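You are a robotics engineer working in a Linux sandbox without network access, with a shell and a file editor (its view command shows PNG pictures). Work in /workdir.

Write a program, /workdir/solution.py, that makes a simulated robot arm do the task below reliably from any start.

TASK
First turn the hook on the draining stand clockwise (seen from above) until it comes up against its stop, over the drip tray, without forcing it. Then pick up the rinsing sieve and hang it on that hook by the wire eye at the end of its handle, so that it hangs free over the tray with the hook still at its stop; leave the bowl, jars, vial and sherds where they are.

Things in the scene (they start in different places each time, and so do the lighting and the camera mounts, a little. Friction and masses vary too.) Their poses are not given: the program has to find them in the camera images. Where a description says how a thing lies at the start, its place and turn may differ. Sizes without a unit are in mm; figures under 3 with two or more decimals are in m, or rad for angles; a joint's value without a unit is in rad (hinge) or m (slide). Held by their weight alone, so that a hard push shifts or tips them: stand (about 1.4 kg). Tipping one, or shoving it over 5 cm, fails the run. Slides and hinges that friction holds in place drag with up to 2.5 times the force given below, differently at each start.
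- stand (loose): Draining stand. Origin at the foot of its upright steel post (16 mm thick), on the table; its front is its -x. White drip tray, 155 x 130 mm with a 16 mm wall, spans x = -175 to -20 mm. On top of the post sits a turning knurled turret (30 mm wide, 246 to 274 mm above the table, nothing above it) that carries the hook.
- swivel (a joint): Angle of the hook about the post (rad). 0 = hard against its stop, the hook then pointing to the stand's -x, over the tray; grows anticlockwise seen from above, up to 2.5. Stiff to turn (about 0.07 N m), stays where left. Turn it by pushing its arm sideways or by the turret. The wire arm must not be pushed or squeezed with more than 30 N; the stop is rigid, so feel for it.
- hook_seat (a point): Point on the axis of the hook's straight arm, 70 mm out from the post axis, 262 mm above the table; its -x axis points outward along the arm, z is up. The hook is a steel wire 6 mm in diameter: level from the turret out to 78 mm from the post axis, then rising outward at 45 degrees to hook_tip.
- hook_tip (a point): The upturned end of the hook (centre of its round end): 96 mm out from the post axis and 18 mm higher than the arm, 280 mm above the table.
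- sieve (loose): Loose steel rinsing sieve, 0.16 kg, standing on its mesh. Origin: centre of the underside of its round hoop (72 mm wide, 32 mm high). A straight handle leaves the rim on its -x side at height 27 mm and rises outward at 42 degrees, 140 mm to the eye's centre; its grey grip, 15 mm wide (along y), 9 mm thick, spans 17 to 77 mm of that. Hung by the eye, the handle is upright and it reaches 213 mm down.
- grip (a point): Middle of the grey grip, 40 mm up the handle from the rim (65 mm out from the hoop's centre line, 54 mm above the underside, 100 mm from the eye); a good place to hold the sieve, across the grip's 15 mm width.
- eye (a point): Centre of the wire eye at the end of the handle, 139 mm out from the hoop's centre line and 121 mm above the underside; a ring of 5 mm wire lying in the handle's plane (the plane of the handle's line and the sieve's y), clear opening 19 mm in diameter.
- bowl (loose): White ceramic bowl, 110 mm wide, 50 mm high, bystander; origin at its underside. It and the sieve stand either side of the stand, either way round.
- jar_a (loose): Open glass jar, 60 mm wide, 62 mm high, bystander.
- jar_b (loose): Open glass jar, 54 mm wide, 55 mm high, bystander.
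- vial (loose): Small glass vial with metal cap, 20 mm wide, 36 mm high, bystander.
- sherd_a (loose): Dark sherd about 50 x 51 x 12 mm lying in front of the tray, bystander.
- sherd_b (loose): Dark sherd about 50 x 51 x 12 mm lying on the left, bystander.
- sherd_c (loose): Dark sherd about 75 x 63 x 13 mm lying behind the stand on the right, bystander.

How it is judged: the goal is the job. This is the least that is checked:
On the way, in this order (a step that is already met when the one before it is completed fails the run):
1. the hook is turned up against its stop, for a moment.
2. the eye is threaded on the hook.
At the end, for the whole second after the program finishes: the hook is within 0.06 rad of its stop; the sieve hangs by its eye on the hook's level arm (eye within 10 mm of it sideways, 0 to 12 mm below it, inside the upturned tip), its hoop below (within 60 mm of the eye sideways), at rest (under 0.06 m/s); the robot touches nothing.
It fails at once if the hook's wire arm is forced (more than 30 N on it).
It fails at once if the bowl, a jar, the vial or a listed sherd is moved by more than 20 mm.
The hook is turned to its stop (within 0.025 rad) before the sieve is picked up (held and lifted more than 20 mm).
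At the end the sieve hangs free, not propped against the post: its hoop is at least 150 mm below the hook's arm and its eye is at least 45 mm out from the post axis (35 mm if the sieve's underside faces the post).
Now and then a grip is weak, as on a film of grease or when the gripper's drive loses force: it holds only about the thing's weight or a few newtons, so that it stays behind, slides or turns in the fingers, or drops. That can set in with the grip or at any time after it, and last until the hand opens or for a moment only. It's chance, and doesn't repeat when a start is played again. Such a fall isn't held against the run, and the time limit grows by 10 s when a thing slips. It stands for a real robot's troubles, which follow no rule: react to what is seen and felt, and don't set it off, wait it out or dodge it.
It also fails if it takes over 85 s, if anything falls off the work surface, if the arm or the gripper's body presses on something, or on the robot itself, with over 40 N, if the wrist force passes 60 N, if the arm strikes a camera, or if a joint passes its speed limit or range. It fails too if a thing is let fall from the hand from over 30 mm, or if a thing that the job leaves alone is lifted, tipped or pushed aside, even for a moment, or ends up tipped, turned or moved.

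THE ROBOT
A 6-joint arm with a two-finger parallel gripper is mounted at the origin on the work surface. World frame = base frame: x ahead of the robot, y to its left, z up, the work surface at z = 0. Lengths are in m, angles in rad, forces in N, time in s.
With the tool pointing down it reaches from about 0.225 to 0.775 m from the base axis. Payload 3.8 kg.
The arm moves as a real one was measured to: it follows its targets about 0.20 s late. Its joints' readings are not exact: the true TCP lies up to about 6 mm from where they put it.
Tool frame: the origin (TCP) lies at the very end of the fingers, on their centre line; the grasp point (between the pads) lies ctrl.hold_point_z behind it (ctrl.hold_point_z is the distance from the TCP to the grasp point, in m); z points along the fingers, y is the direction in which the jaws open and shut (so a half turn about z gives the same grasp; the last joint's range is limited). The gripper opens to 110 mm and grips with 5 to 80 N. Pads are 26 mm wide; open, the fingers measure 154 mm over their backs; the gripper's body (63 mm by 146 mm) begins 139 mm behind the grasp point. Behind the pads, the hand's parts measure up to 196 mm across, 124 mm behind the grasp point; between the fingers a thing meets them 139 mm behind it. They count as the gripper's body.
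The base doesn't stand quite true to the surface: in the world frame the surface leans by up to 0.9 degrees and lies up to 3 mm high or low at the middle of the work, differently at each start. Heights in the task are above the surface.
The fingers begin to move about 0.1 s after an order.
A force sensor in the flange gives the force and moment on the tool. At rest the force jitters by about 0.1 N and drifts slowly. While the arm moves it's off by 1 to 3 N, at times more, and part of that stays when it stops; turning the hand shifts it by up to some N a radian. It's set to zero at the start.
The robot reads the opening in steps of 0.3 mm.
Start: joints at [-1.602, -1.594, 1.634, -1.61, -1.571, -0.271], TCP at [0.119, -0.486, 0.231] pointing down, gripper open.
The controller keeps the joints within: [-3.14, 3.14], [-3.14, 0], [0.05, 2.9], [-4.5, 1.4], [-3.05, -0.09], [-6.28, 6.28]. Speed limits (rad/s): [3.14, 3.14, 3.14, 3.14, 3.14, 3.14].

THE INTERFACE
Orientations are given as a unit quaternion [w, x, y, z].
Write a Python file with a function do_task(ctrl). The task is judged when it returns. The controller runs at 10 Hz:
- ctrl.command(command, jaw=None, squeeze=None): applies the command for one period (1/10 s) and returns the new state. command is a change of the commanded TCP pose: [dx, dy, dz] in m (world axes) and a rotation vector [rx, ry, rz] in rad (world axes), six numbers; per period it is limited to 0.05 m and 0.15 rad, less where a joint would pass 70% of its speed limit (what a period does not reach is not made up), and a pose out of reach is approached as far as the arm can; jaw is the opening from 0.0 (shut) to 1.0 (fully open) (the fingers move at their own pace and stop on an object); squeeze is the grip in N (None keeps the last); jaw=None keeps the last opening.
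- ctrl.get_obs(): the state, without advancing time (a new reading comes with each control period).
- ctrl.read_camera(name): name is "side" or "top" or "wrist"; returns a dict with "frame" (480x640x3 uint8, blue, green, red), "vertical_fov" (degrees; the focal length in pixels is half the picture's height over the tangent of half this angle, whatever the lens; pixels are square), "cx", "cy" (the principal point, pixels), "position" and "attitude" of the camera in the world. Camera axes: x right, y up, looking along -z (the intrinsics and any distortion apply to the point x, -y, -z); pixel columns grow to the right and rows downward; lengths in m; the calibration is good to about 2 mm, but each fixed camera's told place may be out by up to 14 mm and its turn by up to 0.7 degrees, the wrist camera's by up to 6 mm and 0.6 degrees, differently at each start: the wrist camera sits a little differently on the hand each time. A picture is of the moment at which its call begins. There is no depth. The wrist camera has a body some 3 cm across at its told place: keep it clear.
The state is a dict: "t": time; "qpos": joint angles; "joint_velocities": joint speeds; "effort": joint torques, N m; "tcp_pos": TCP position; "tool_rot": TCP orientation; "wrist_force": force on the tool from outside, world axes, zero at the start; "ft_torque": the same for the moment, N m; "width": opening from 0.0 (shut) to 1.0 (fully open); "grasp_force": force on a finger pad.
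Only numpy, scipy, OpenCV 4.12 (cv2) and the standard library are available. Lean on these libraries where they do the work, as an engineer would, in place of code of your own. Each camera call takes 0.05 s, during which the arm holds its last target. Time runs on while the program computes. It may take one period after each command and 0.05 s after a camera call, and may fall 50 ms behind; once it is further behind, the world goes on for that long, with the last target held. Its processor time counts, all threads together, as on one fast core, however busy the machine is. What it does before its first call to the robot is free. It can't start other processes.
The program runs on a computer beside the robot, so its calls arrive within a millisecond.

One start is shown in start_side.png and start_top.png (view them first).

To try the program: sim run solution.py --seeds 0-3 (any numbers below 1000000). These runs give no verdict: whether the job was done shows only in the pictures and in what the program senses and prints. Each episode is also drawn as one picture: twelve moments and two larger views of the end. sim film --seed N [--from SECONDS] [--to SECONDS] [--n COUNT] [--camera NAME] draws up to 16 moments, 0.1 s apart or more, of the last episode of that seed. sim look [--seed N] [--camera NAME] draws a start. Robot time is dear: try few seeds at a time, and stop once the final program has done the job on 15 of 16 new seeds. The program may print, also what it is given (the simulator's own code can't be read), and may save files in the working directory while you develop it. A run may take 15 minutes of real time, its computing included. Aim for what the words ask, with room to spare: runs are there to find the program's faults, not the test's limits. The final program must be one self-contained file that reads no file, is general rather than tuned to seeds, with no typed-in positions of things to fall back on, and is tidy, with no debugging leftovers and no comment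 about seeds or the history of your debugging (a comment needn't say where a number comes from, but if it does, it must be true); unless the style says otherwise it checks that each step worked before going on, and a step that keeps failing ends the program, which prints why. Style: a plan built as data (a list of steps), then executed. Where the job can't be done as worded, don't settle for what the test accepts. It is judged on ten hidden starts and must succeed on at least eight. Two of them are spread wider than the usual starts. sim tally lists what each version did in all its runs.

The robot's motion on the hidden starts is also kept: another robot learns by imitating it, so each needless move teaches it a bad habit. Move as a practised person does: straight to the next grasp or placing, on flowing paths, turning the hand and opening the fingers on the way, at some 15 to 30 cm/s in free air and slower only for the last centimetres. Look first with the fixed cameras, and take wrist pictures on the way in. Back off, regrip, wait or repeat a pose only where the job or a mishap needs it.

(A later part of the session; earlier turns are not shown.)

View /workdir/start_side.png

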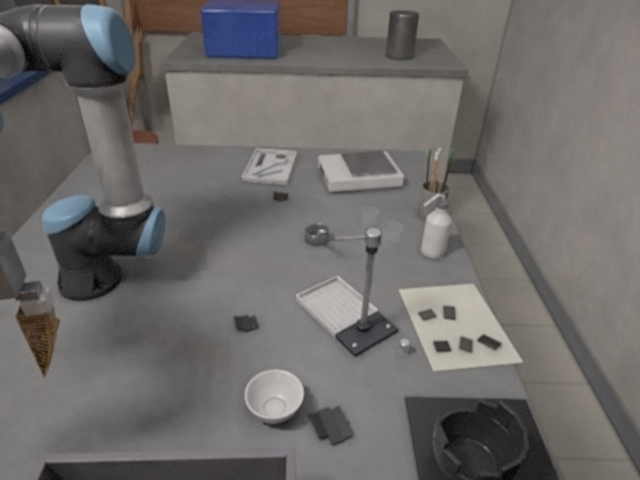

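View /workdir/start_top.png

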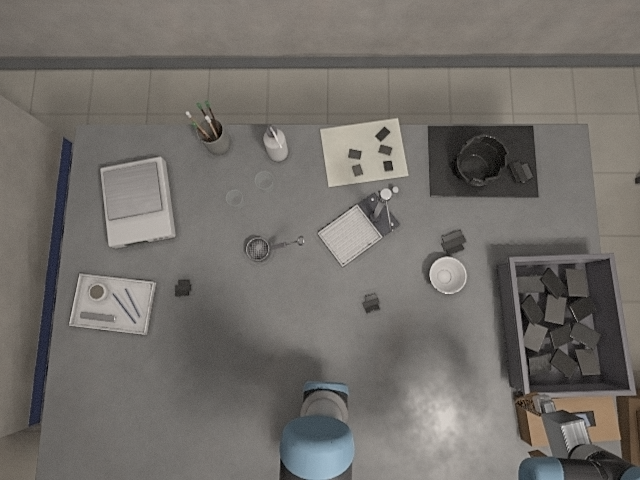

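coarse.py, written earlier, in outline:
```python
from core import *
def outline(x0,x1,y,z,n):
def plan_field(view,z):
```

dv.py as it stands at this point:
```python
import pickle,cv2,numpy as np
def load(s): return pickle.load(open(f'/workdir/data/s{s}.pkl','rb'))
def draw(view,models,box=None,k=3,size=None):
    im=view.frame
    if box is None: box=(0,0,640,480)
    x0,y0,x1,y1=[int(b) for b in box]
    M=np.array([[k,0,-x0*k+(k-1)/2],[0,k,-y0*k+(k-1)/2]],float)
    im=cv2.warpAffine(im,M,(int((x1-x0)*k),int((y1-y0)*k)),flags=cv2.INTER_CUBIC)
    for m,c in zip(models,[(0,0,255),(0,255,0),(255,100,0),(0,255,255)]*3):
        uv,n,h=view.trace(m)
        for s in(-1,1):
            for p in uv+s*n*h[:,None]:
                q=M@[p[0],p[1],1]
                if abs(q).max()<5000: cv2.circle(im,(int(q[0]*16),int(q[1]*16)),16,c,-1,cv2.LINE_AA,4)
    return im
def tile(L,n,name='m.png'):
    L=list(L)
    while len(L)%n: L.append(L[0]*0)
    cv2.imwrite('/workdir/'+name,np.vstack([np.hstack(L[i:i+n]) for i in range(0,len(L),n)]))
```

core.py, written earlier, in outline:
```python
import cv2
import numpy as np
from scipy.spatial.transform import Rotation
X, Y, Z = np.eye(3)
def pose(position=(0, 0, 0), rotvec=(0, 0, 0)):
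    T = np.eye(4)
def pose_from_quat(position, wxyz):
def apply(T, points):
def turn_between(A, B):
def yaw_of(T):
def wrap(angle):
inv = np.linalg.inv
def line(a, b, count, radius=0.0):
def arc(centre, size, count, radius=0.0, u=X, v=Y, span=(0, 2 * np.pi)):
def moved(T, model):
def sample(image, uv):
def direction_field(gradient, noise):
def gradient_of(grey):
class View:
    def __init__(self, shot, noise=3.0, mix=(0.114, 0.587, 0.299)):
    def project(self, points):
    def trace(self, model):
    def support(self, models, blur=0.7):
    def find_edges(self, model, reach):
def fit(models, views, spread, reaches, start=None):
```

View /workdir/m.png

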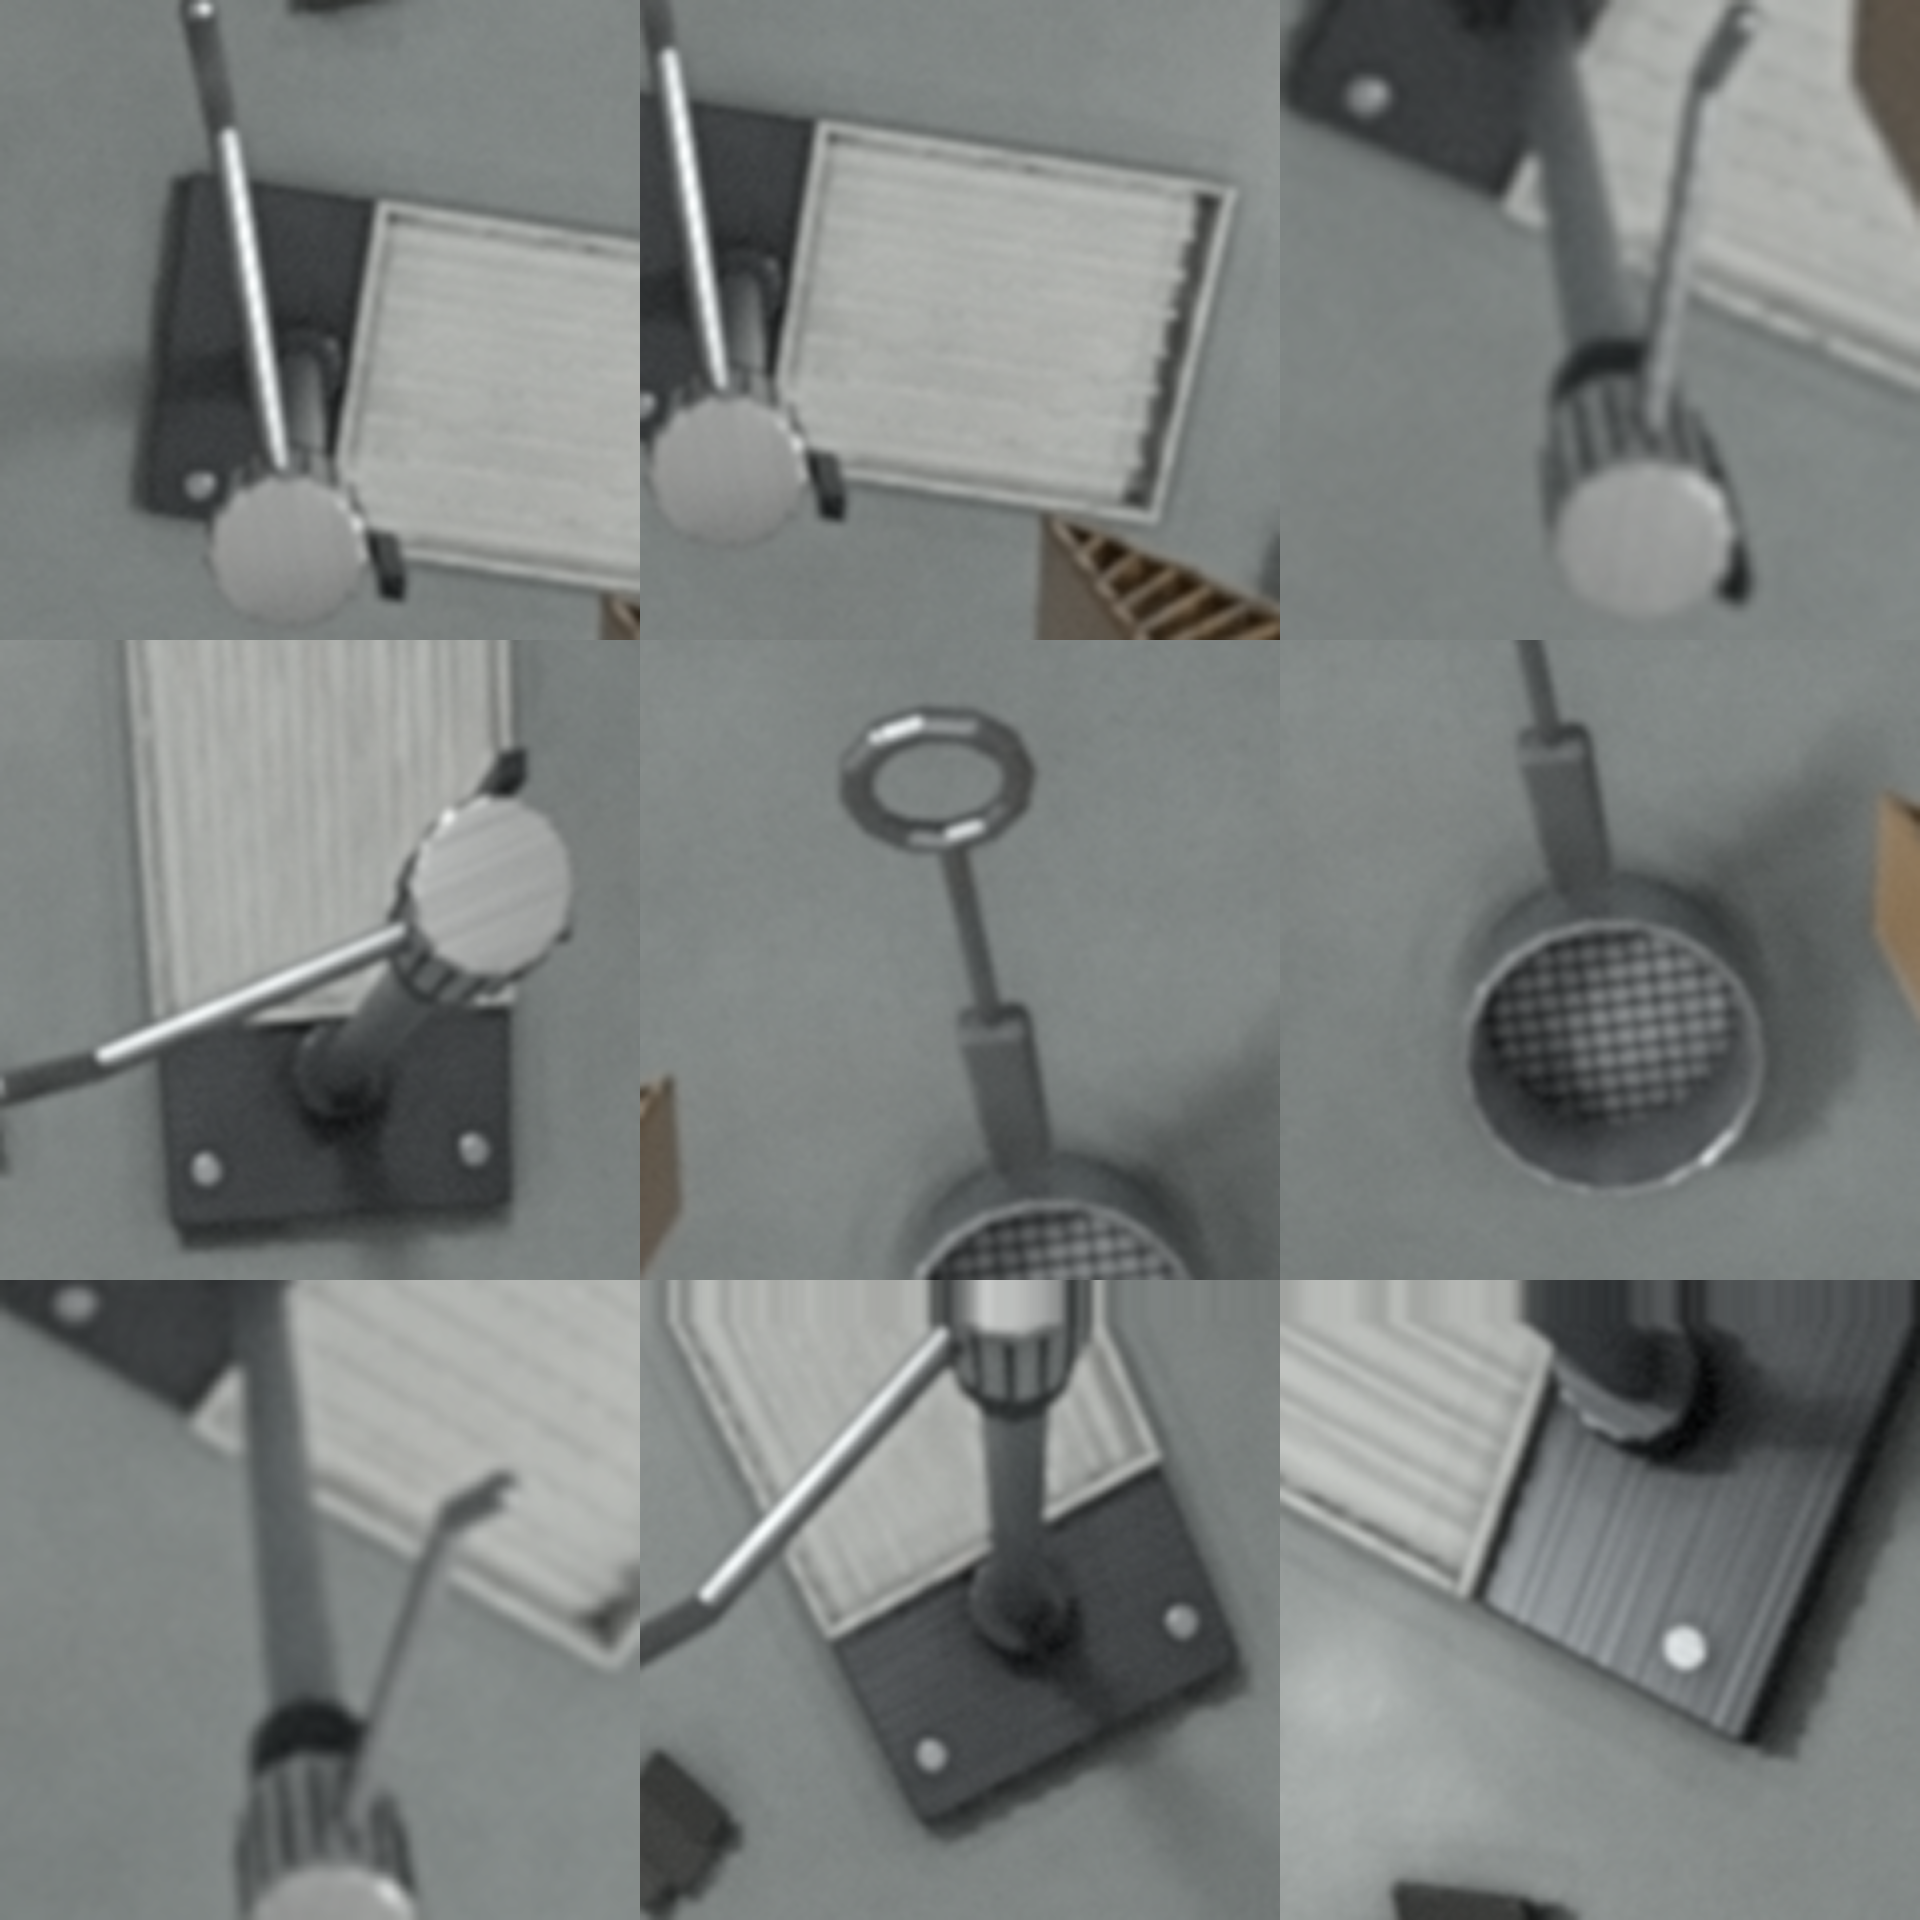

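```bash
cd /workdir; cat > dims.py <<'E'
from coarse import *
from dv import *
np.set_printoptions(precision=2,suppress=True,linewidth=150)
r=pickle.load(open('data/r0.pkl','rb'))
CAM=np.array([-.0778,-.0076,-.2219])
p=np.array([2.14,-2.91,-0.2,-6.33,1.74,-3.67])/1000
C=inv(pose(CAM+p[:3],p[3:])@pose(-CAM))
V=[]
for n,i,o,d,_ in r['shots'][3:]:
    v=View(d); T=pose_from_quat(o['tcp_pos'],o['tool_rot']); v.camera=T@C@inv(T)@v.camera; V.append(v)
S,Q=pickle.load(open('data/c0.pkl','rb'))
def stand(p):
    T=S@pose(p[:3]+.26*Z,p[3:6])@pose(-.26*Z)
    w,px,pz,tr,tz=p[7:12]
    m=np.vstack([outline(-.175+.0015+w,-.02-.0015-w,.065-.0015-w,.016,16)+[0,0,0,0,0,0,.0015+w],
      line((-.02,-.065,.01+pz),(.05+px,-.065,.01+pz),8),line((-.02,.065,.01+pz),(.05+px,.065,.01+pz),8),line((.05+px,-.065,.01+pz),(.05+px,.065,.01+pz),14),
      arc((0,0,.274+tz),.015+tr,30),POST,moved(pose(rotvec=(1.86+p[6])*Z),HOOK)])
    return moved(T,m)
def coarse(v,m,R=25):
    uv,n,h=v.trace(m); v.support(m[None],1.5); f=v.fields[1.5]
ids=[3,4,5,7,8,9]
vs=[V[i] for i in ids]
best=max(((np.mean([v.support(stand(np.r_[x,y,np.zeros(10)])[None],1.5).mean() for v in vs]),x,y) for x in np.arange(-.02,.02,.002) for y in np.arange(-.02,.02,.002)))
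print(best)
sp=[.02,.02,.005,.01,.01,.1,.2]+[1e-5]*5
p,w=fit(lambda p:[stand(p)]*len(vs),vs,sp,[10,8,6,4,3],np.r_[best[1:],np.zeros(10)])
p,w=fit(lambda p:[stand(p)]*len(vs),vs,sp[:7]+[.003]*5,[4,3,2,2],p)
print(p*1000,w.mean())
L=[]
for v in vs:
    q,w=fit(lambda q:[stand(p+np.r_[q,np.zeros(5)])],[v],sp[:7],[3,2,2]); print(q*1000,w.mean())
    c=v.project(stand(p)[:,:3])[0].mean(0); L.append(draw(v,[stand(p)],(c[0]-110,c[1]-110,c[0]+110.1,c[1]+110.1),3)[:650,:650])
def sieve(p):
    T=Q@pose(p[:3],p[3:6]); rr,rw,ex,ez,er,ew,hw,gw,g1=p[6:]
    E=np.array([-.139+ex,0,.121+ez]); N=np.cross(Y,H)*-1; N=np.array([H[2],0,-H[0]])
    m=np.vstack([arc((0,0,.032),.036+rr,40,.001+rw)]+[line(E-.12*H+s*(.0075+gw)*Y,E-.066*H+s*(.0075+gw)*Y,10) for s in(-1,1)]+[line(E-.058*H,E-.016*H,10,.0025+hw),arc(E,.012+er,24,.0025+ew,H,Y)])
    return moved(T,m)
ids=[10,11,12,13,15]
vs=[V[i] for i in ids]
best=max(((np.mean([v.support(sieve(np.r_[x,y,0,0,0,a,np.zeros(9)])[None],1.5).mean() for v in vs[-2:]]),x,y,a) for x in np.arange(-.02,.02,.003) for y in np.arange(-.02,.02,.003) for a in np.arange(-.15,.15,.03)))
print(best)
sp=[.02,.02,.005,.01,.01,.1]
p,w=fit(lambda p:[sieve(p)]*len(vs),vs,sp+[1e-5]*9,[8,6,4,3],np.r_[best[1:3],0,0,0,best[3],np.zeros(9)])
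print(p*1000,w.mean())
p,w=fit(lambda p:[sieve(p)]*len(vs),vs,sp+[.002]*9,[3,2,2],p)
print(p*1000,w.mean())
for v in vs:
    q,w=fit(lambda q:[sieve(p+np.r_[q,np.zeros(9)])],[v],sp,[3,2,2]); print(q*1000,w.mean())
for v in vs[::2]:
    c=v.project(sieve(p)[:,:3])[0].mean(0); L.append(draw(v,[sieve(p)],(c[0]-110,c[1]-110,c[0]+110.1,c[1]+110.1),3)[:650,:650])
tile(L,3)
E
python3 dims.py
```

View /workdir/m.png

```text
(np.float64(0.4245778867048849), np.float64(-1.734723475976807e-17), np.float64(-0.012000000000000007))
[  0.34 -12.89   6.83   3.91  -7.29 -18.62  21.32  -0.37   3.62   1.69  -0.8    0.09] 0.5699929795847226
[ -0.35  -1.37   1.67   0.95  -1.63   2.19 -11.26] 0.7031534360568275
[ 0.04  0.27 -0.38  0.42 -0.47  1.62 -2.64] 0.7593798265960663
[ 0.29  0.35 -0.2   1.3   0.78  5.14 -8.1 ] 0.7667782888514251
[ 0.15  0.08 -0.1   2.39  0.24  3.41 -4.53] 0.7650582960493437
[ 0.66 -2.14 -1.46  6.42  2.17 -1.73 -5.55] 0.3521561974905921
[-1.24  0.7  -1.66  0.67 -2.85 -4.9  -5.77] 0.32422179128203765
(np.float64(0.5354460834240096), np.float64(0.012999999999999987), np.float64(0.009999999999999992), np.float64(0.12000000000000002))
[ 12.44  11.1   -3.12  -4.83  -8.1  145.7   -0.     0.    -0.     0.    -0.     0.     0.    -0.     0.  ] 0.7352436560876947
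[  8.78  10.8    4.24  -6.5    2.04 143.75  -1.45   0.     1.68   1.44  -0.42   0.     0.    -0.6    0.  ] 0.8690374901289215
[ 0.33  0.87 -1.07 -0.42  0.01  1.6 ] 0.8712955819541112
[ 0.42 -0.1  -1.09 -1.21 -0.23  0.94] 0.9041778894367191
[ 0.15 -0.25 -0.31 -1.18  0.79 -0.32] 0.9183794057291202
[-0.01 -0.12 -0.02 -1.94 -0.11  1.26] 0.8913996255342131
[-0.27 -0.12  0.52 -2.01 -0.67  0.23] 0.8610532633257957
```

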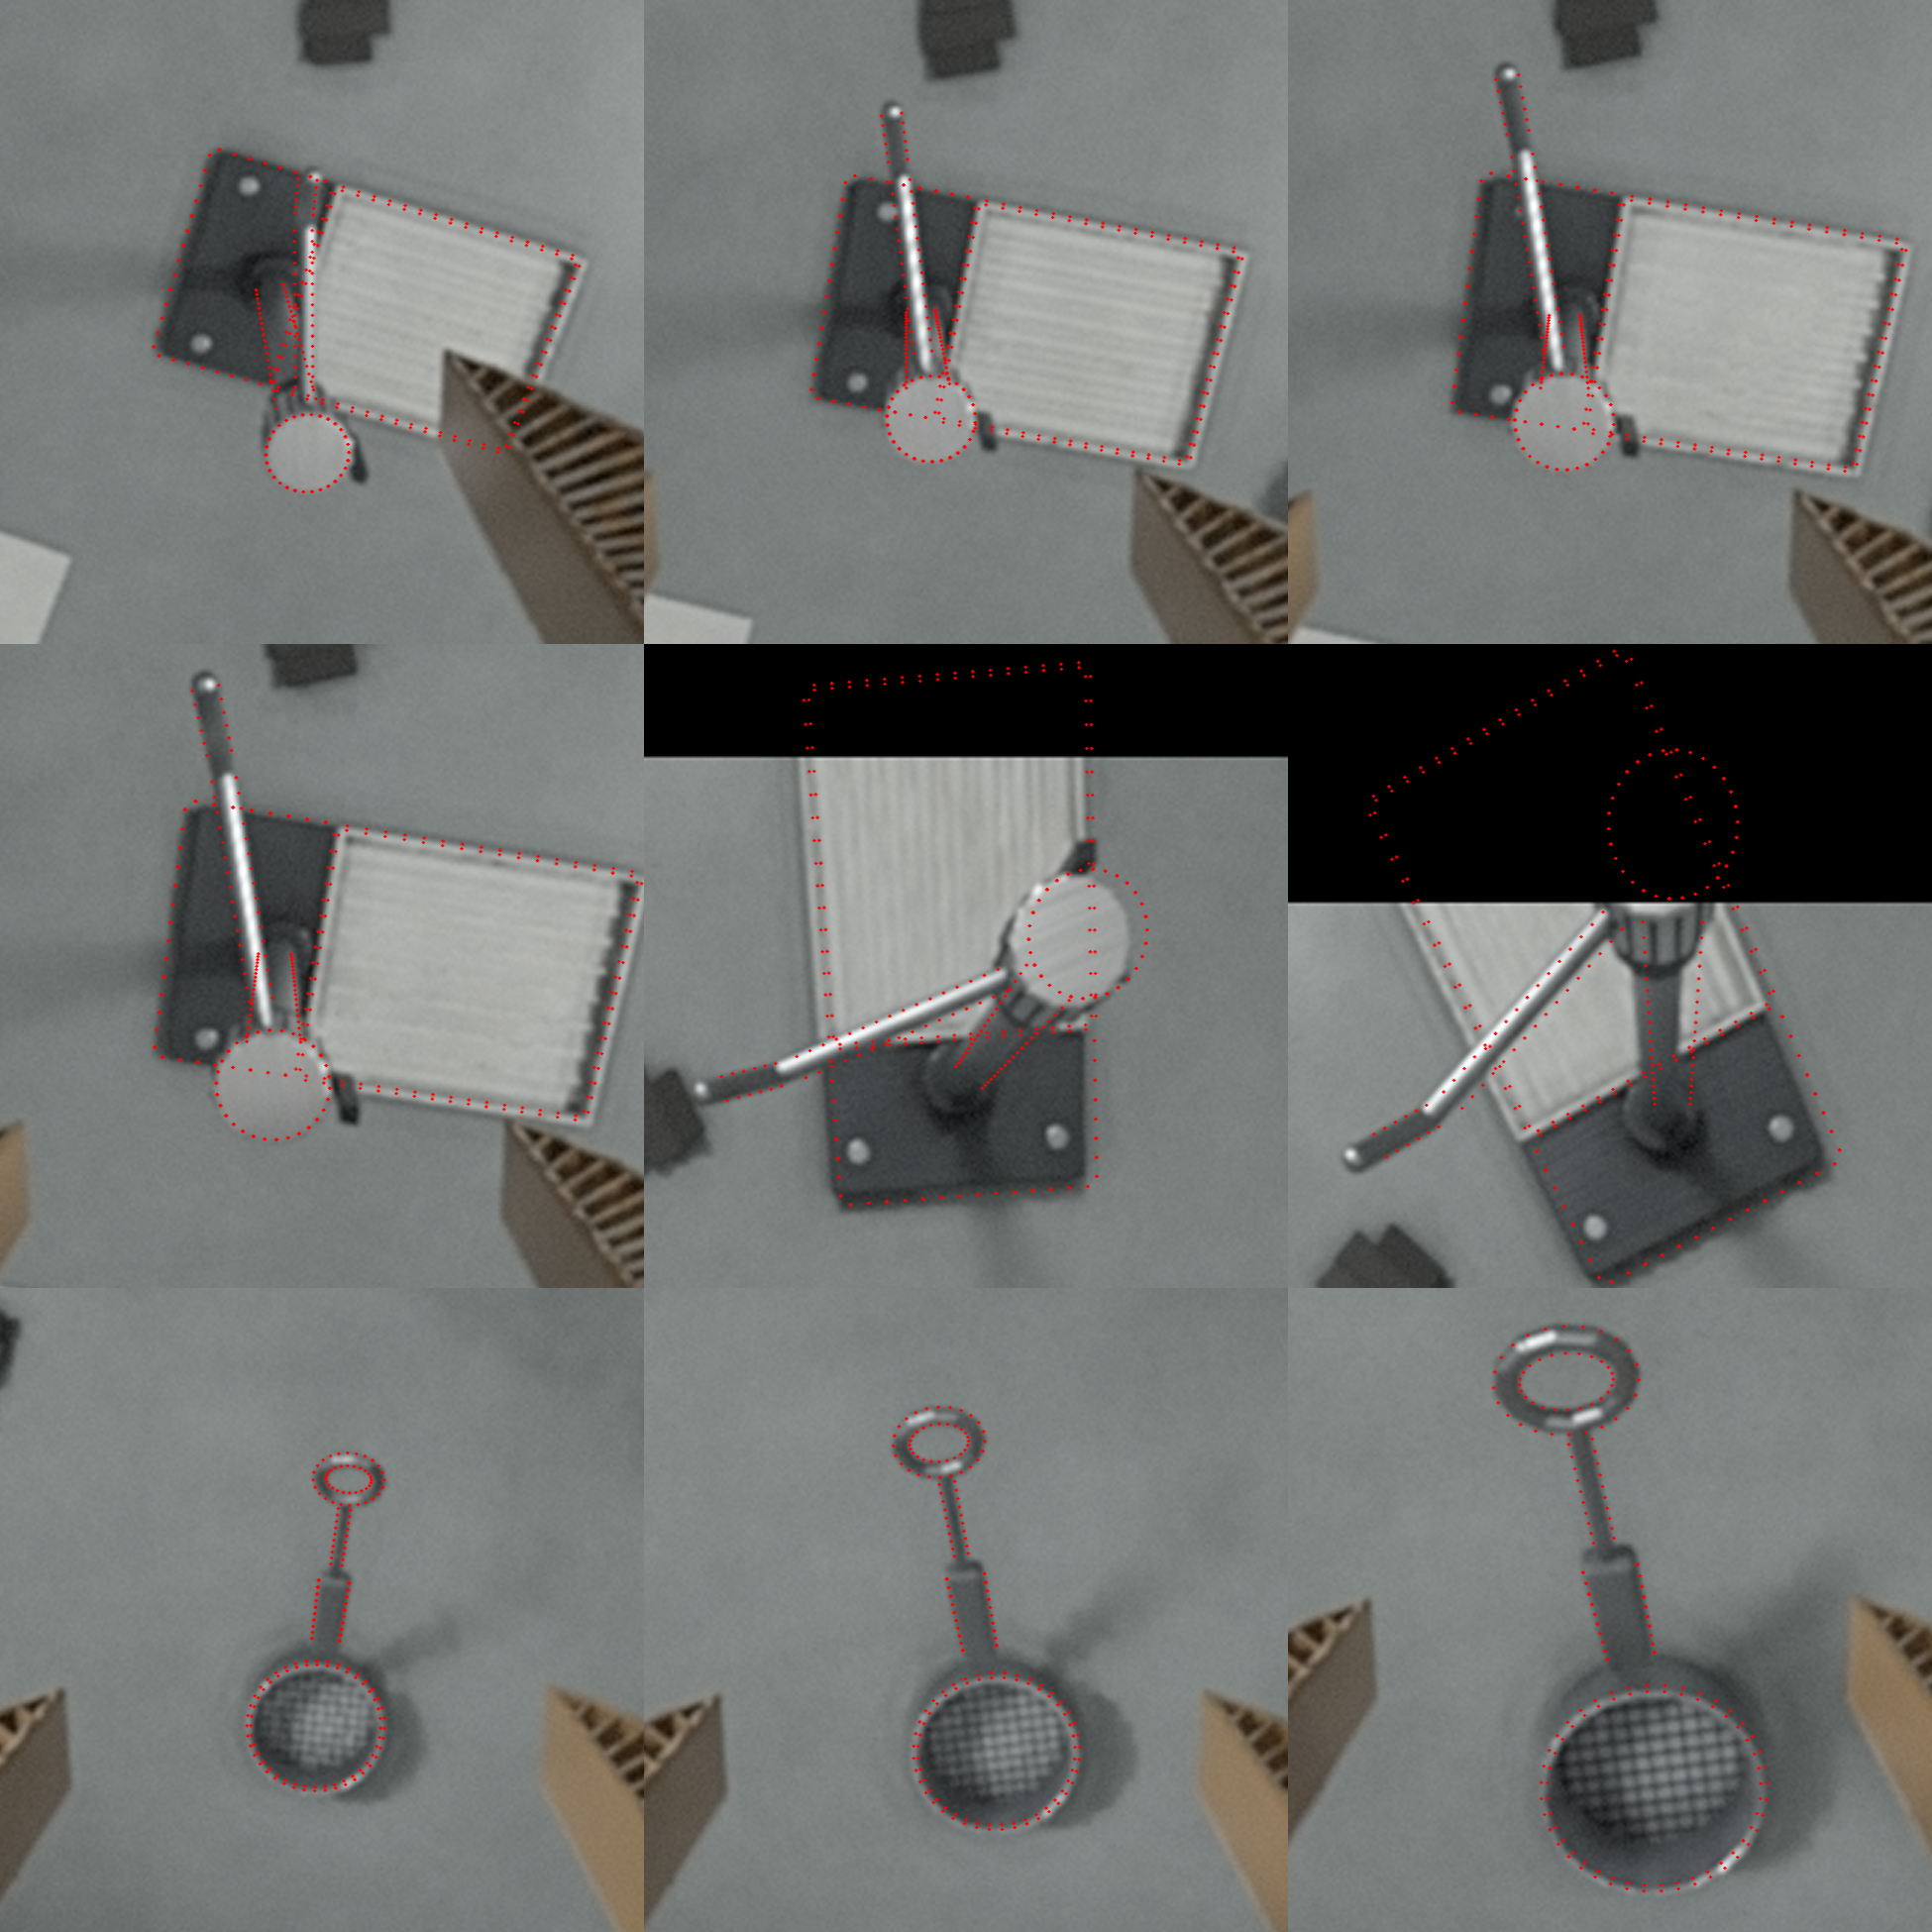

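```bash
cd /workdir; cat >> dims.py <<'E'
print('----')
def stand2(p):
    T=S@pose(p[:3]+.26*Z,p[3:6])@pose(-.26*Z)
    m=np.vstack([outline(-.175,-.02,.065,.016,16),
      line((-.02,-.065,.012),(.05,-.065,.012),8),line((-.02,.065,.012),(.05,.065,.012),8),line((.05,-.065,.012),(.05,.065,.012),14),
      arc((0,0,.274),.0145,30),POST,moved(pose(rotvec=(1.86+p[6])*Z),HOOK)])
    return moved(T,m)
p0=np.array([0.34,-12.89,6.83,3.91,-7.29,-18.62,21.32])/1000
for i in range(0,11):
    v=V[i]; o=r['shots'][3+i][2]; T=pose_from_quat(o['tcp_pos'],o['tool_rot'])
    best=max(((v.support(stand2(p0+np.r_[x,y,np.zeros(5)])[None],1.).mean(),x,y) for x in np.arange(-.01,.01,.001) for y in np.arange(-.01,.01,.001)))
    q,w=fit(lambda q:[stand2(p0+q)],[v],[.02,.02,.01,.01,.01,.05,.05],[4,3,2,2],np.r_[best[1:],np.zeros(5)]); print(i,o['tcp_pos'],round(yaw_of(T),2),(p0+q)*1000,w.mean().round(2),o['joint_velocities'])
p0=np.array([8.78,10.8,4.24,-6.5,2.04,143.75,-1.45,0,1.68,1.44,-.42,0,0,-.6,0])/1000
for i in range(0,16):
    v=V[i]; o=r['shots'][3+i][2]; T=pose_from_quat(o['tcp_pos'],o['tool_rot'])
    best=max(((v.support(sieve(p0+np.r_[x,y,np.zeros(13)])[None],1.).mean(),x,y) for x in np.arange(-.012,.012,.001) for y in np.arange(-.012,.012,.001)))
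    q,w=fit(lambda q:[sieve(p0+np.r_[q,np.zeros(9)])],[v],[.02,.02,.001,.001,.001,.05],[4,3,2,2],np.r_[best[1:],np.zeros(4)]); print(i,o['tcp_pos'],round(yaw_of(T),2),Q[:3,:3]@q[:3]*1000,q[5].round(3),w.mean().round(2))
E
python3 dims.py | sed -n '/----/,$p'
```

```text
----
0 [ 0.38 -0.24  0.37] 0.96 [ -1.5  -20.71  11.63   2.01 -11.94 -43.11  12.52] 0.5 [ 0.6   0.06 -0.09  0.03 -0.    1.06]
1 [ 0.43 -0.18  0.37] 0.82 [ -0.95 -17.87   8.59   4.96  -7.89 -39.84  38.01] 0.6 [ 0.56  0.16 -0.18  0.02 -0.    1.  ]
2 [ 0.48 -0.11  0.37] 0.67 [ -0.36 -16.21   9.21   5.55  -1.11 -33.4   24.16] 0.65 [ 0.52  0.25 -0.29  0.03  0.    0.96]
3 [ 0.52 -0.05  0.38] 0.53 [  0.4  -14.88  10.3    7.18 -14.72 -26.74  19.96] 0.67 [ 0.45  0.32 -0.38  0.05  0.    0.87]
4 [ 0.56 -0.    0.37] 0.43 [  0.87 -13.86  11.15   8.79 -15.39 -25.1   22.25] 0.71 [ 0.19  0.11  0.05 -0.16 -0.    0.38]
5 [0.57 0.01 0.34] 0.4 [  0.51 -11.19   0.88   1.86  -4.72 -18.68  16.08] 0.68 [ 0.01 -0.06  0.39 -0.32 -0.    0.02]
6 [0.57 0.01 0.31] 0.4 [  0.54 -13.08  12.71   8.02 -17.6  -20.19  19.7 ] 0.68 [-0.   -0.02  0.17 -0.15 -0.    0.  ]
7 [0.57 0.01 0.3 ] 0.4 [  0.06 -10.04  -3.61  -2.48   0.12 -17.27  17.92] 0.71 [-0.  0.  0. -0. -0.  0.]
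8 [ 0.52 -0.15  0.32] -1.4 [  1.25 -16.84   5.21   0.65  -1.59 -19.55  16.25] 0.59 [-0.22 -0.02  0.1  -0.07  0.    1.05]
9 [ 0.51 -0.18  0.31] -1.79 [  1.25 -18.04   7.43  -0.19   1.29 -20.5   15.99] 0.5 [-0.2  -0.    0.07 -0.07 -0.    1.  ]
10 [ 0.5  -0.21  0.3 ] -2.16 [  0.18 -18.87   6.76  -1.37   1.34 -20.87  17.7 ] 0.44 [-0.17  0.    0.13 -0.13 -0.    0.84]
0 [ 0.38 -0.24  0.37] 0.96 [-0.07  1.04  0.01] 0.004 0.82
1 [ 0.43 -0.18  0.37] 0.82 [ 2.54 -0.12 -0.09] 0.012 0.79
2 [ 0.48 -0.11  0.37] 0.67 [6.05 0.81 0.1 ] 0.012 0.81
3 [ 0.52 -0.05  0.38] 0.53 [7.46 0.01 0.02] 0.011 0.8
4 [ 0.56 -0.    0.37] 0.43 [ 8.5  -0.41  0.04] 0.008 0.82
5 [0.57 0.01 0.34] 0.4 [ 8.53 -0.14  0.02] 0.005 0.8
6 [0.57 0.01 0.31] 0.4 [8.5  0.07 0.05] 0.004 0.8
7 [0.57 0.01 0.3 ] 0.4 [8.46 0.03 0.04] 0.004 0.75
8 [ 0.52 -0.15  0.32] -1.4 [ 3.77 -2.37 -0.02] 0.009 0.83
9 [ 0.51 -0.18  0.31] -1.79 [ 1.96 -1.9  -0.03] 0.006 0.83
10 [ 0.5  -0.21  0.3 ] -2.16 [ 0.54 -0.82 -0.1 ] 0.003 0.89
11 [ 0.49 -0.23  0.27] -2.38 [-0.17 -0.11 -0.15] 0.001 0.91
12 [ 0.49 -0.24  0.22] -2.41 [-0.26 -0.04 -0.08] -0.001 0.92
13 [ 0.49 -0.24  0.16] -2.41 [-0.05  0.09 -0.03] -0.0 0.88
14 [ 0.49 -0.24  0.11] -2.41 [-0.14  0.42  0.07] -0.003 0.86
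15 [ 0.49 -0.24  0.1 ] -2.41 [0.15 0.26 0.3 ] -0.001 0.86
```

```bash
cd /workdir; cat > ba.py <<'E'
from core import *
from dv import *
from scipy.optimize import least_squares
np.set_printoptions(precision=2,suppress=True,linewidth=170)
r=pickle.load(open('data/r0.pkl','rb'))
# straightness of the body edge
for s in (0,4,5):
    v=View(load(s)['wrist']); g=v.gradient[370:450,:,1]
    print([ (370+np.argmin(g[:,x-5:x+5].mean(1))) for x in range(20,640,40)])
def tr(i): return View(r['shots'][3+i][3])
L=[cv2.resize(r['shots'][3+i][3]['frame'],None,fx=1.5,fy=1.5) for i in (0,8)]+[cv2.resize(r['shots'][i][3]['frame'],None,fx=1.5,fy=1.5) for i in (0,2)]
tile(L,2)
for n,i,o,d,o2 in r['shots'][2:]:
    T=pose_from_quat(o['tcp_pos'],o['tool_rot']); print((inv(T)@View(d).camera)[:3,3]*1000, d.keys() if i==0 else '')
E
python3 ba.py
```

View /workdir/m.png

```text
[np.int64(433), np.int64(433), np.int64(441), np.int64(438), np.int64(438), np.int64(437), np.int64(437), np.int64(436), np.int64(436), np.int64(435), np.int64(435), np.int64(435), np.int64(448), np.int64(429), np.int64(428), np.int64(428)]
[np.int64(398), np.int64(381), np.int64(402), np.int64(401), np.int64(397), np.int64(397), np.int64(396), np.int64(396), np.int64(396), np.int64(396), np.int64(395), np.int64(399), np.int64(406), np.int64(381), np.int64(404), np.int64(399)]
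[np.int64(391), np.int64(391), np.int64(391), np.int64(391), np.int64(392), np.int64(392), np.int64(392), np.int64(392), np.int64(392), np.int64(392), np.int64(393), np.int64(393), np.int64(393), np.int64(376), np.int64(393), np.int64(394)]
[ -77.77   -7.62 -221.94] dict_keys(['frame', 'vertical_fov', 'cx', 'cy', 'position', 'attitude'])
[ -77.77   -7.62 -221.94] 
[ -77.77   -7.62 -221.93] 
[ -77.77   -7.62 -221.93] 
[ -77.77   -7.62 -221.94] 
[ -77.77   -7.63 -221.94] 
[ -77.76   -7.63 -221.94] 
[ -77.77   -7.62 -221.94] 
[ -77.77   -7.62 -221.94] 
[ -77.77   -7.62 -221.94] 
[ -77.77   -7.62 -221.94] 
[ -77.77   -7.62 -221.93] 
[ -77.77   -7.62 -221.95] 
[ -77.77   -7.62 -221.94] 
[ -77.76   -7.62 -221.94] 
[ -77.77   -7.62 -221.94] 
[ -77.76   -7.63 -221.94]
```

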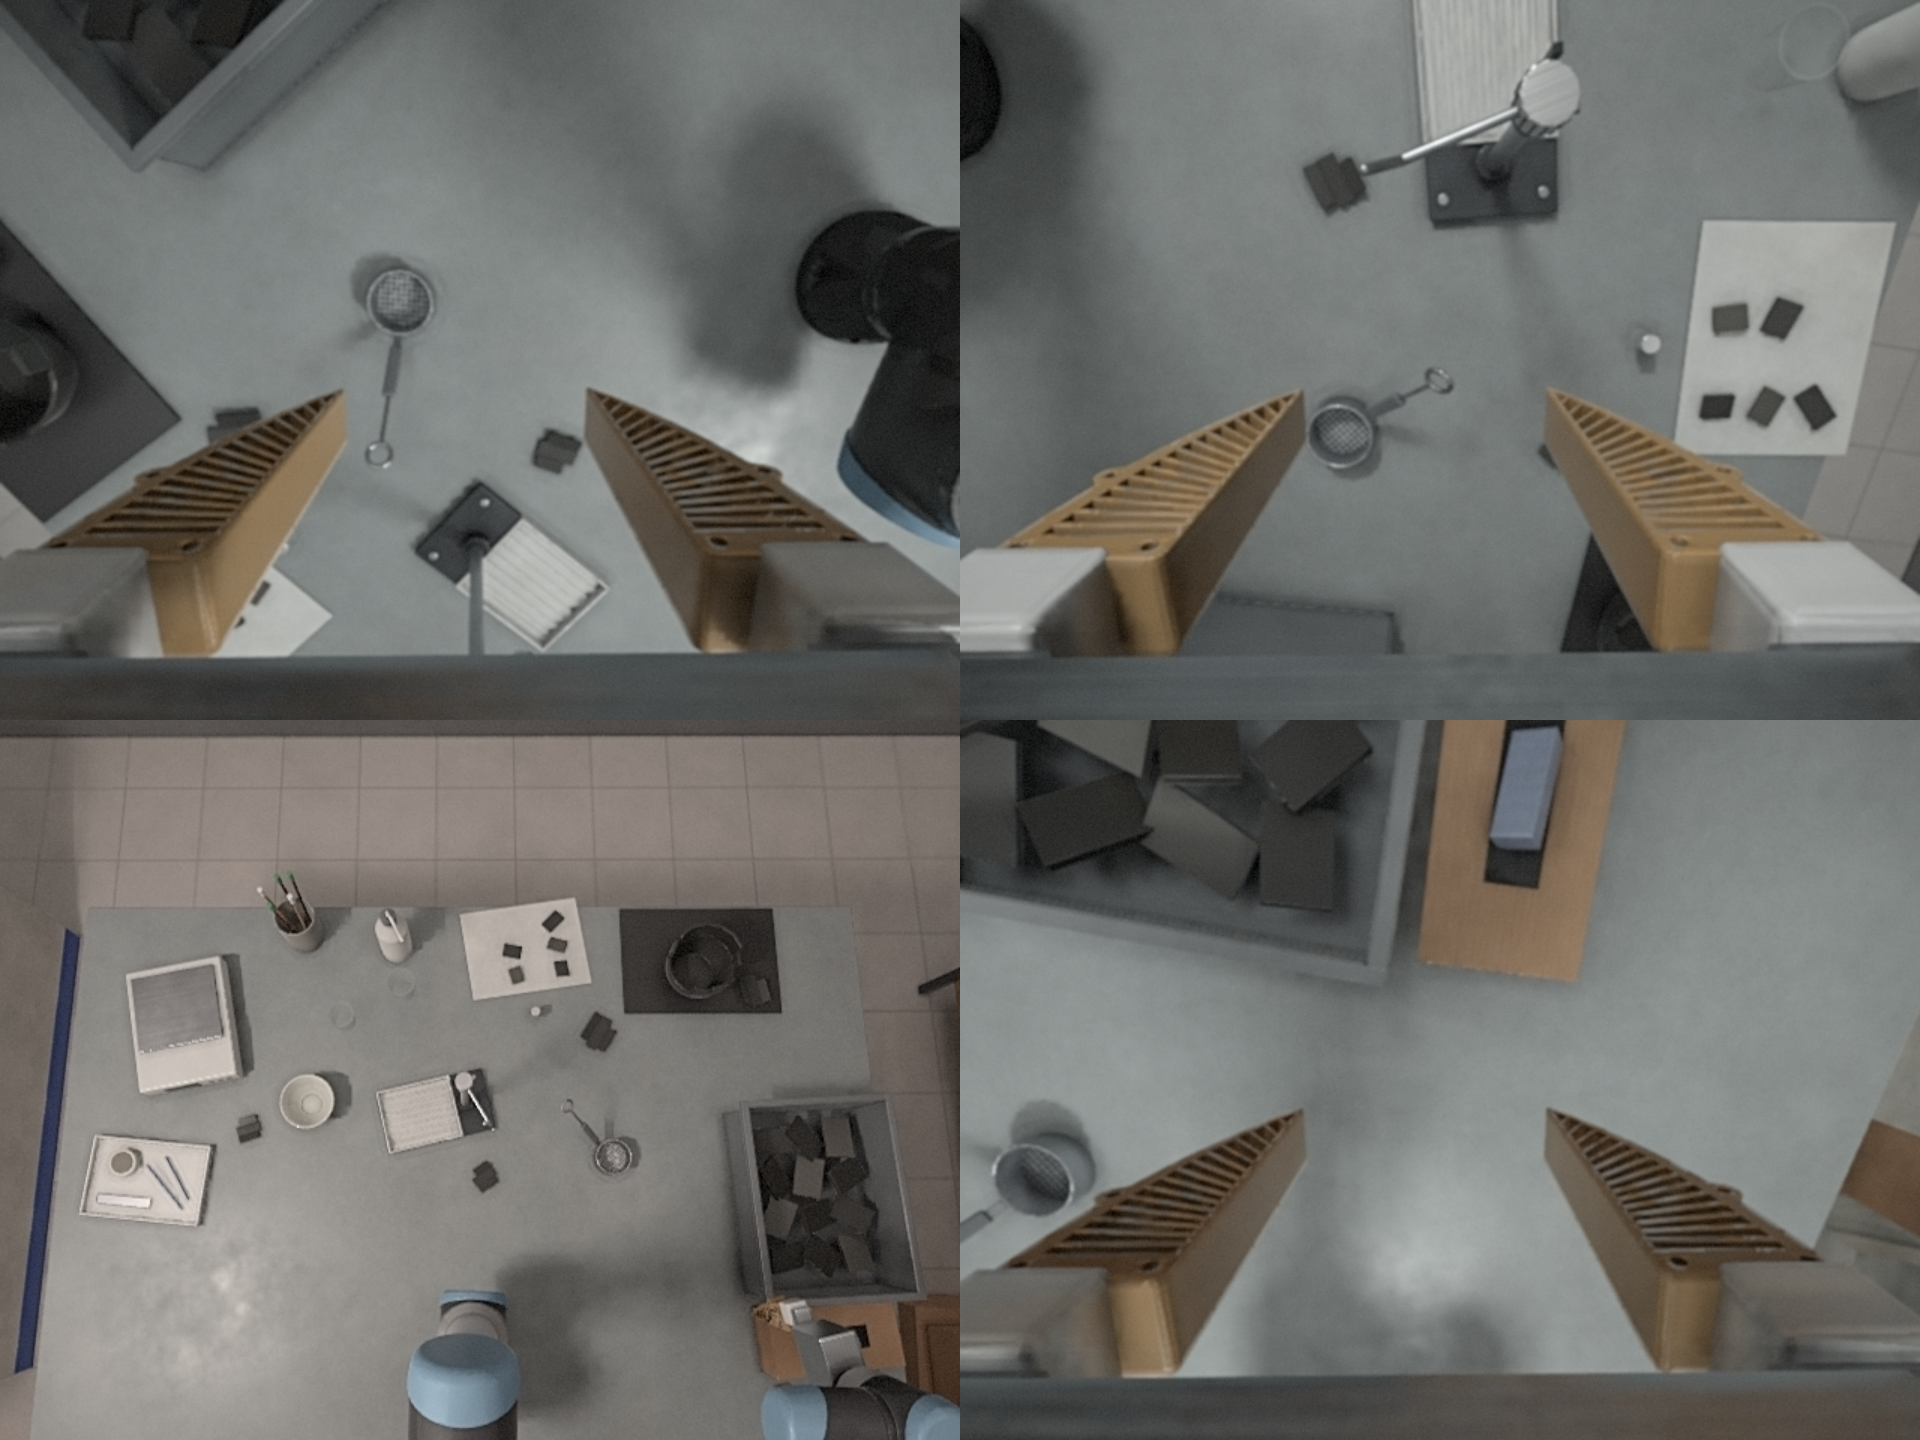

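```bash
cd /workdir; sed -n '1,/^V=\[\]/p' dims.py > ba.py; cat >> ba.py <<'E'
from scipy.optimize import least_squares
TT=[]
for n,i,o,d,_ in r['shots'][3:]:
    v=View(d); T=pose_from_quat(o['tcp_pos'],o['tool_rot']); v.camera=T@C@inv(T)@v.camera; V.append(v); TT.append((T,o))
S,Q=pickle.load(open('data/c0.pkl','rb'))
SM=np.vstack([outline(-.175,-.02,.065,.016,16),arc((0,0,.274),.0145,30),POST,moved(pose(rotvec=(1.878)*Z),HOOK)])
E=np.array([-.139,0,.121])
QM=np.vstack([arc((0,0,.032),.035,40,.001)]+[line(E-.12*H+s*.007*Y,E-.066*H+s*.007*Y,10) for s in(-1,1)]+[line(E-.058*H,E-.016*H,10,.0025),arc(E,.0118,24,.0025,H,Y)])
S=S@pose((.0,-.013,.005),(0,0,-.02)); Q=Q@pose((.01,.011,0),(0,0,.144))
obs=[]
for k,(T,M,ids) in enumerate([(S,SM,range(11)),(Q,QM,range(16))]):
  for i in ids:
    v=V[i]; f=lambda q:moved(T@pose(q[:3],q[3:]),M)
    best=max(((v.support(f(np.r_[x,y,0,0,0,0])[None],1.).mean(),x,y) for x in np.arange(-.012,.012,.001) for y in np.arange(-.012,.012,.001)))
    q,w=fit(lambda q:[f(q)],[v],[.02,.02,.01,.01,.01,.05],[4,3,2,2],np.r_[best[1:],np.zeros(4)])
    uv,n,_=v.find_edges(f(q),2); obs.append((k,i,uv,n,w))
def ur(q):
    a=[0,-.425,-.3922,0,0,0];d=[.1625,0,0,.1333,.0997,.0996];al=[np.pi/2,0,0,np.pi/2,-np.pi/2,0]
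    T=pose(rotvec=np.pi*Z)
    for i in range(6): T=T@pose(rotvec=q[i]*Z)@pose((a[i],0,d[i]))@pose(rotvec=al[i]*X)
    return T
for T,o in TT[::5]: print((inv(ur(o['qpos']))@T)[:3].ravel()*1000)
names='f k1 lat'.split()
def res(x):
    out=[]
    for k,i,uv,n,w in obs:
        v=V[i]; T,o=TT[i]; p=x[6*k:6*k+6]; P=apply((S,Q)[k]@pose(p[:3],p[3:]),(SM,QM)[k][:,:3])
        cam=ur(o['qpos']+x[21:27]-x[20]*o['joint_velocities'])@inv(ur(o['qpos']))@v.camera@pose(x[12:15],x[15:18])
        l=apply(inv(cam),P); u=l[:,:2]/l[:,2:]; u=u*(1+x[19]*(u*u).sum(1,keepdims=True))*v.focal*(1+x[18])+v.centre
        out.append(((u-uv)*n).sum(1)*np.sqrt(w))
    return np.concatenate(out)
for name,free in [('none',[]),('he',range(12,18)),('f',[18]),('k1',[19]),('lat',[20]),('joints',range(22,26)),('f k',[18,19]),('he f k',range(12,20)),('he joints',[*range(12,18),*range(22,26)]),('all',[*range(12,21),*range(22,26)])]:
    idx=list(range(12))+list(free)
    def g(y): x=np.zeros(27); x[idx]=y; return np.r_[res(x),y/.02]
    s=least_squares(g,np.zeros(len(idx)),x_scale=.001,loss='soft_l1',f_scale=.5); print(name,round(s.cost,1),s.x[[2,8]]*1000,s.x[12:]*1000)
E
python3 ba.py
```

```text
[    0.   -1000.       0.      -0.28  1000.       0.      -0.       0.65     0.       0.    1000.     241.26]
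[    0.   -1000.       0.       0.51  1000.       0.       0.       0.49    -0.       0.    1000.     241.25]
[    0.   -1000.       0.       0.15  1000.       0.       0.      -0.69    -0.       0.    1000.     241.23]
[    0.   -1000.       0.       0.02  1000.       0.      -0.      -0.71     0.       0.    1000.     241.13]
none 1146.3 [ 3.01 11.  ] []
he 262.6 [-2.57  2.63] [ 2.11 -1.89 -1.38 -1.03 -3.76 19.56]
f 882.0 [11.64 19.6 ] [-25.36]
k1 1069.6 [ 6.15 13.39] [-25.9]
lat 1132.2 [ 2.42 10.78] [-2.96]
joints 685.1 [13.24 12.39] [-39.74  34.13  -0.73  16.01]
f k 878.4 [11.82 19.84] [-28.25   6.97]
he f k 259.5 [-2.58  2.75] [ 2.18 -1.79 -1.32 -0.67 -3.83 19.06 -1.91  4.76]
he joints 226.8 [-4.11 -1.78] [  1.46  -2.78  -0.63  -0.93  -2.58  16.99  14.5  -16.2    5.74   1.52]
all 209.5 [-3.8  -2.27] [  0.91  -4.94  11.47  -2.7   -1.39  16.21 -14.12  -4.87   2.11   0.43 -13.84   6.31   3.27]
```

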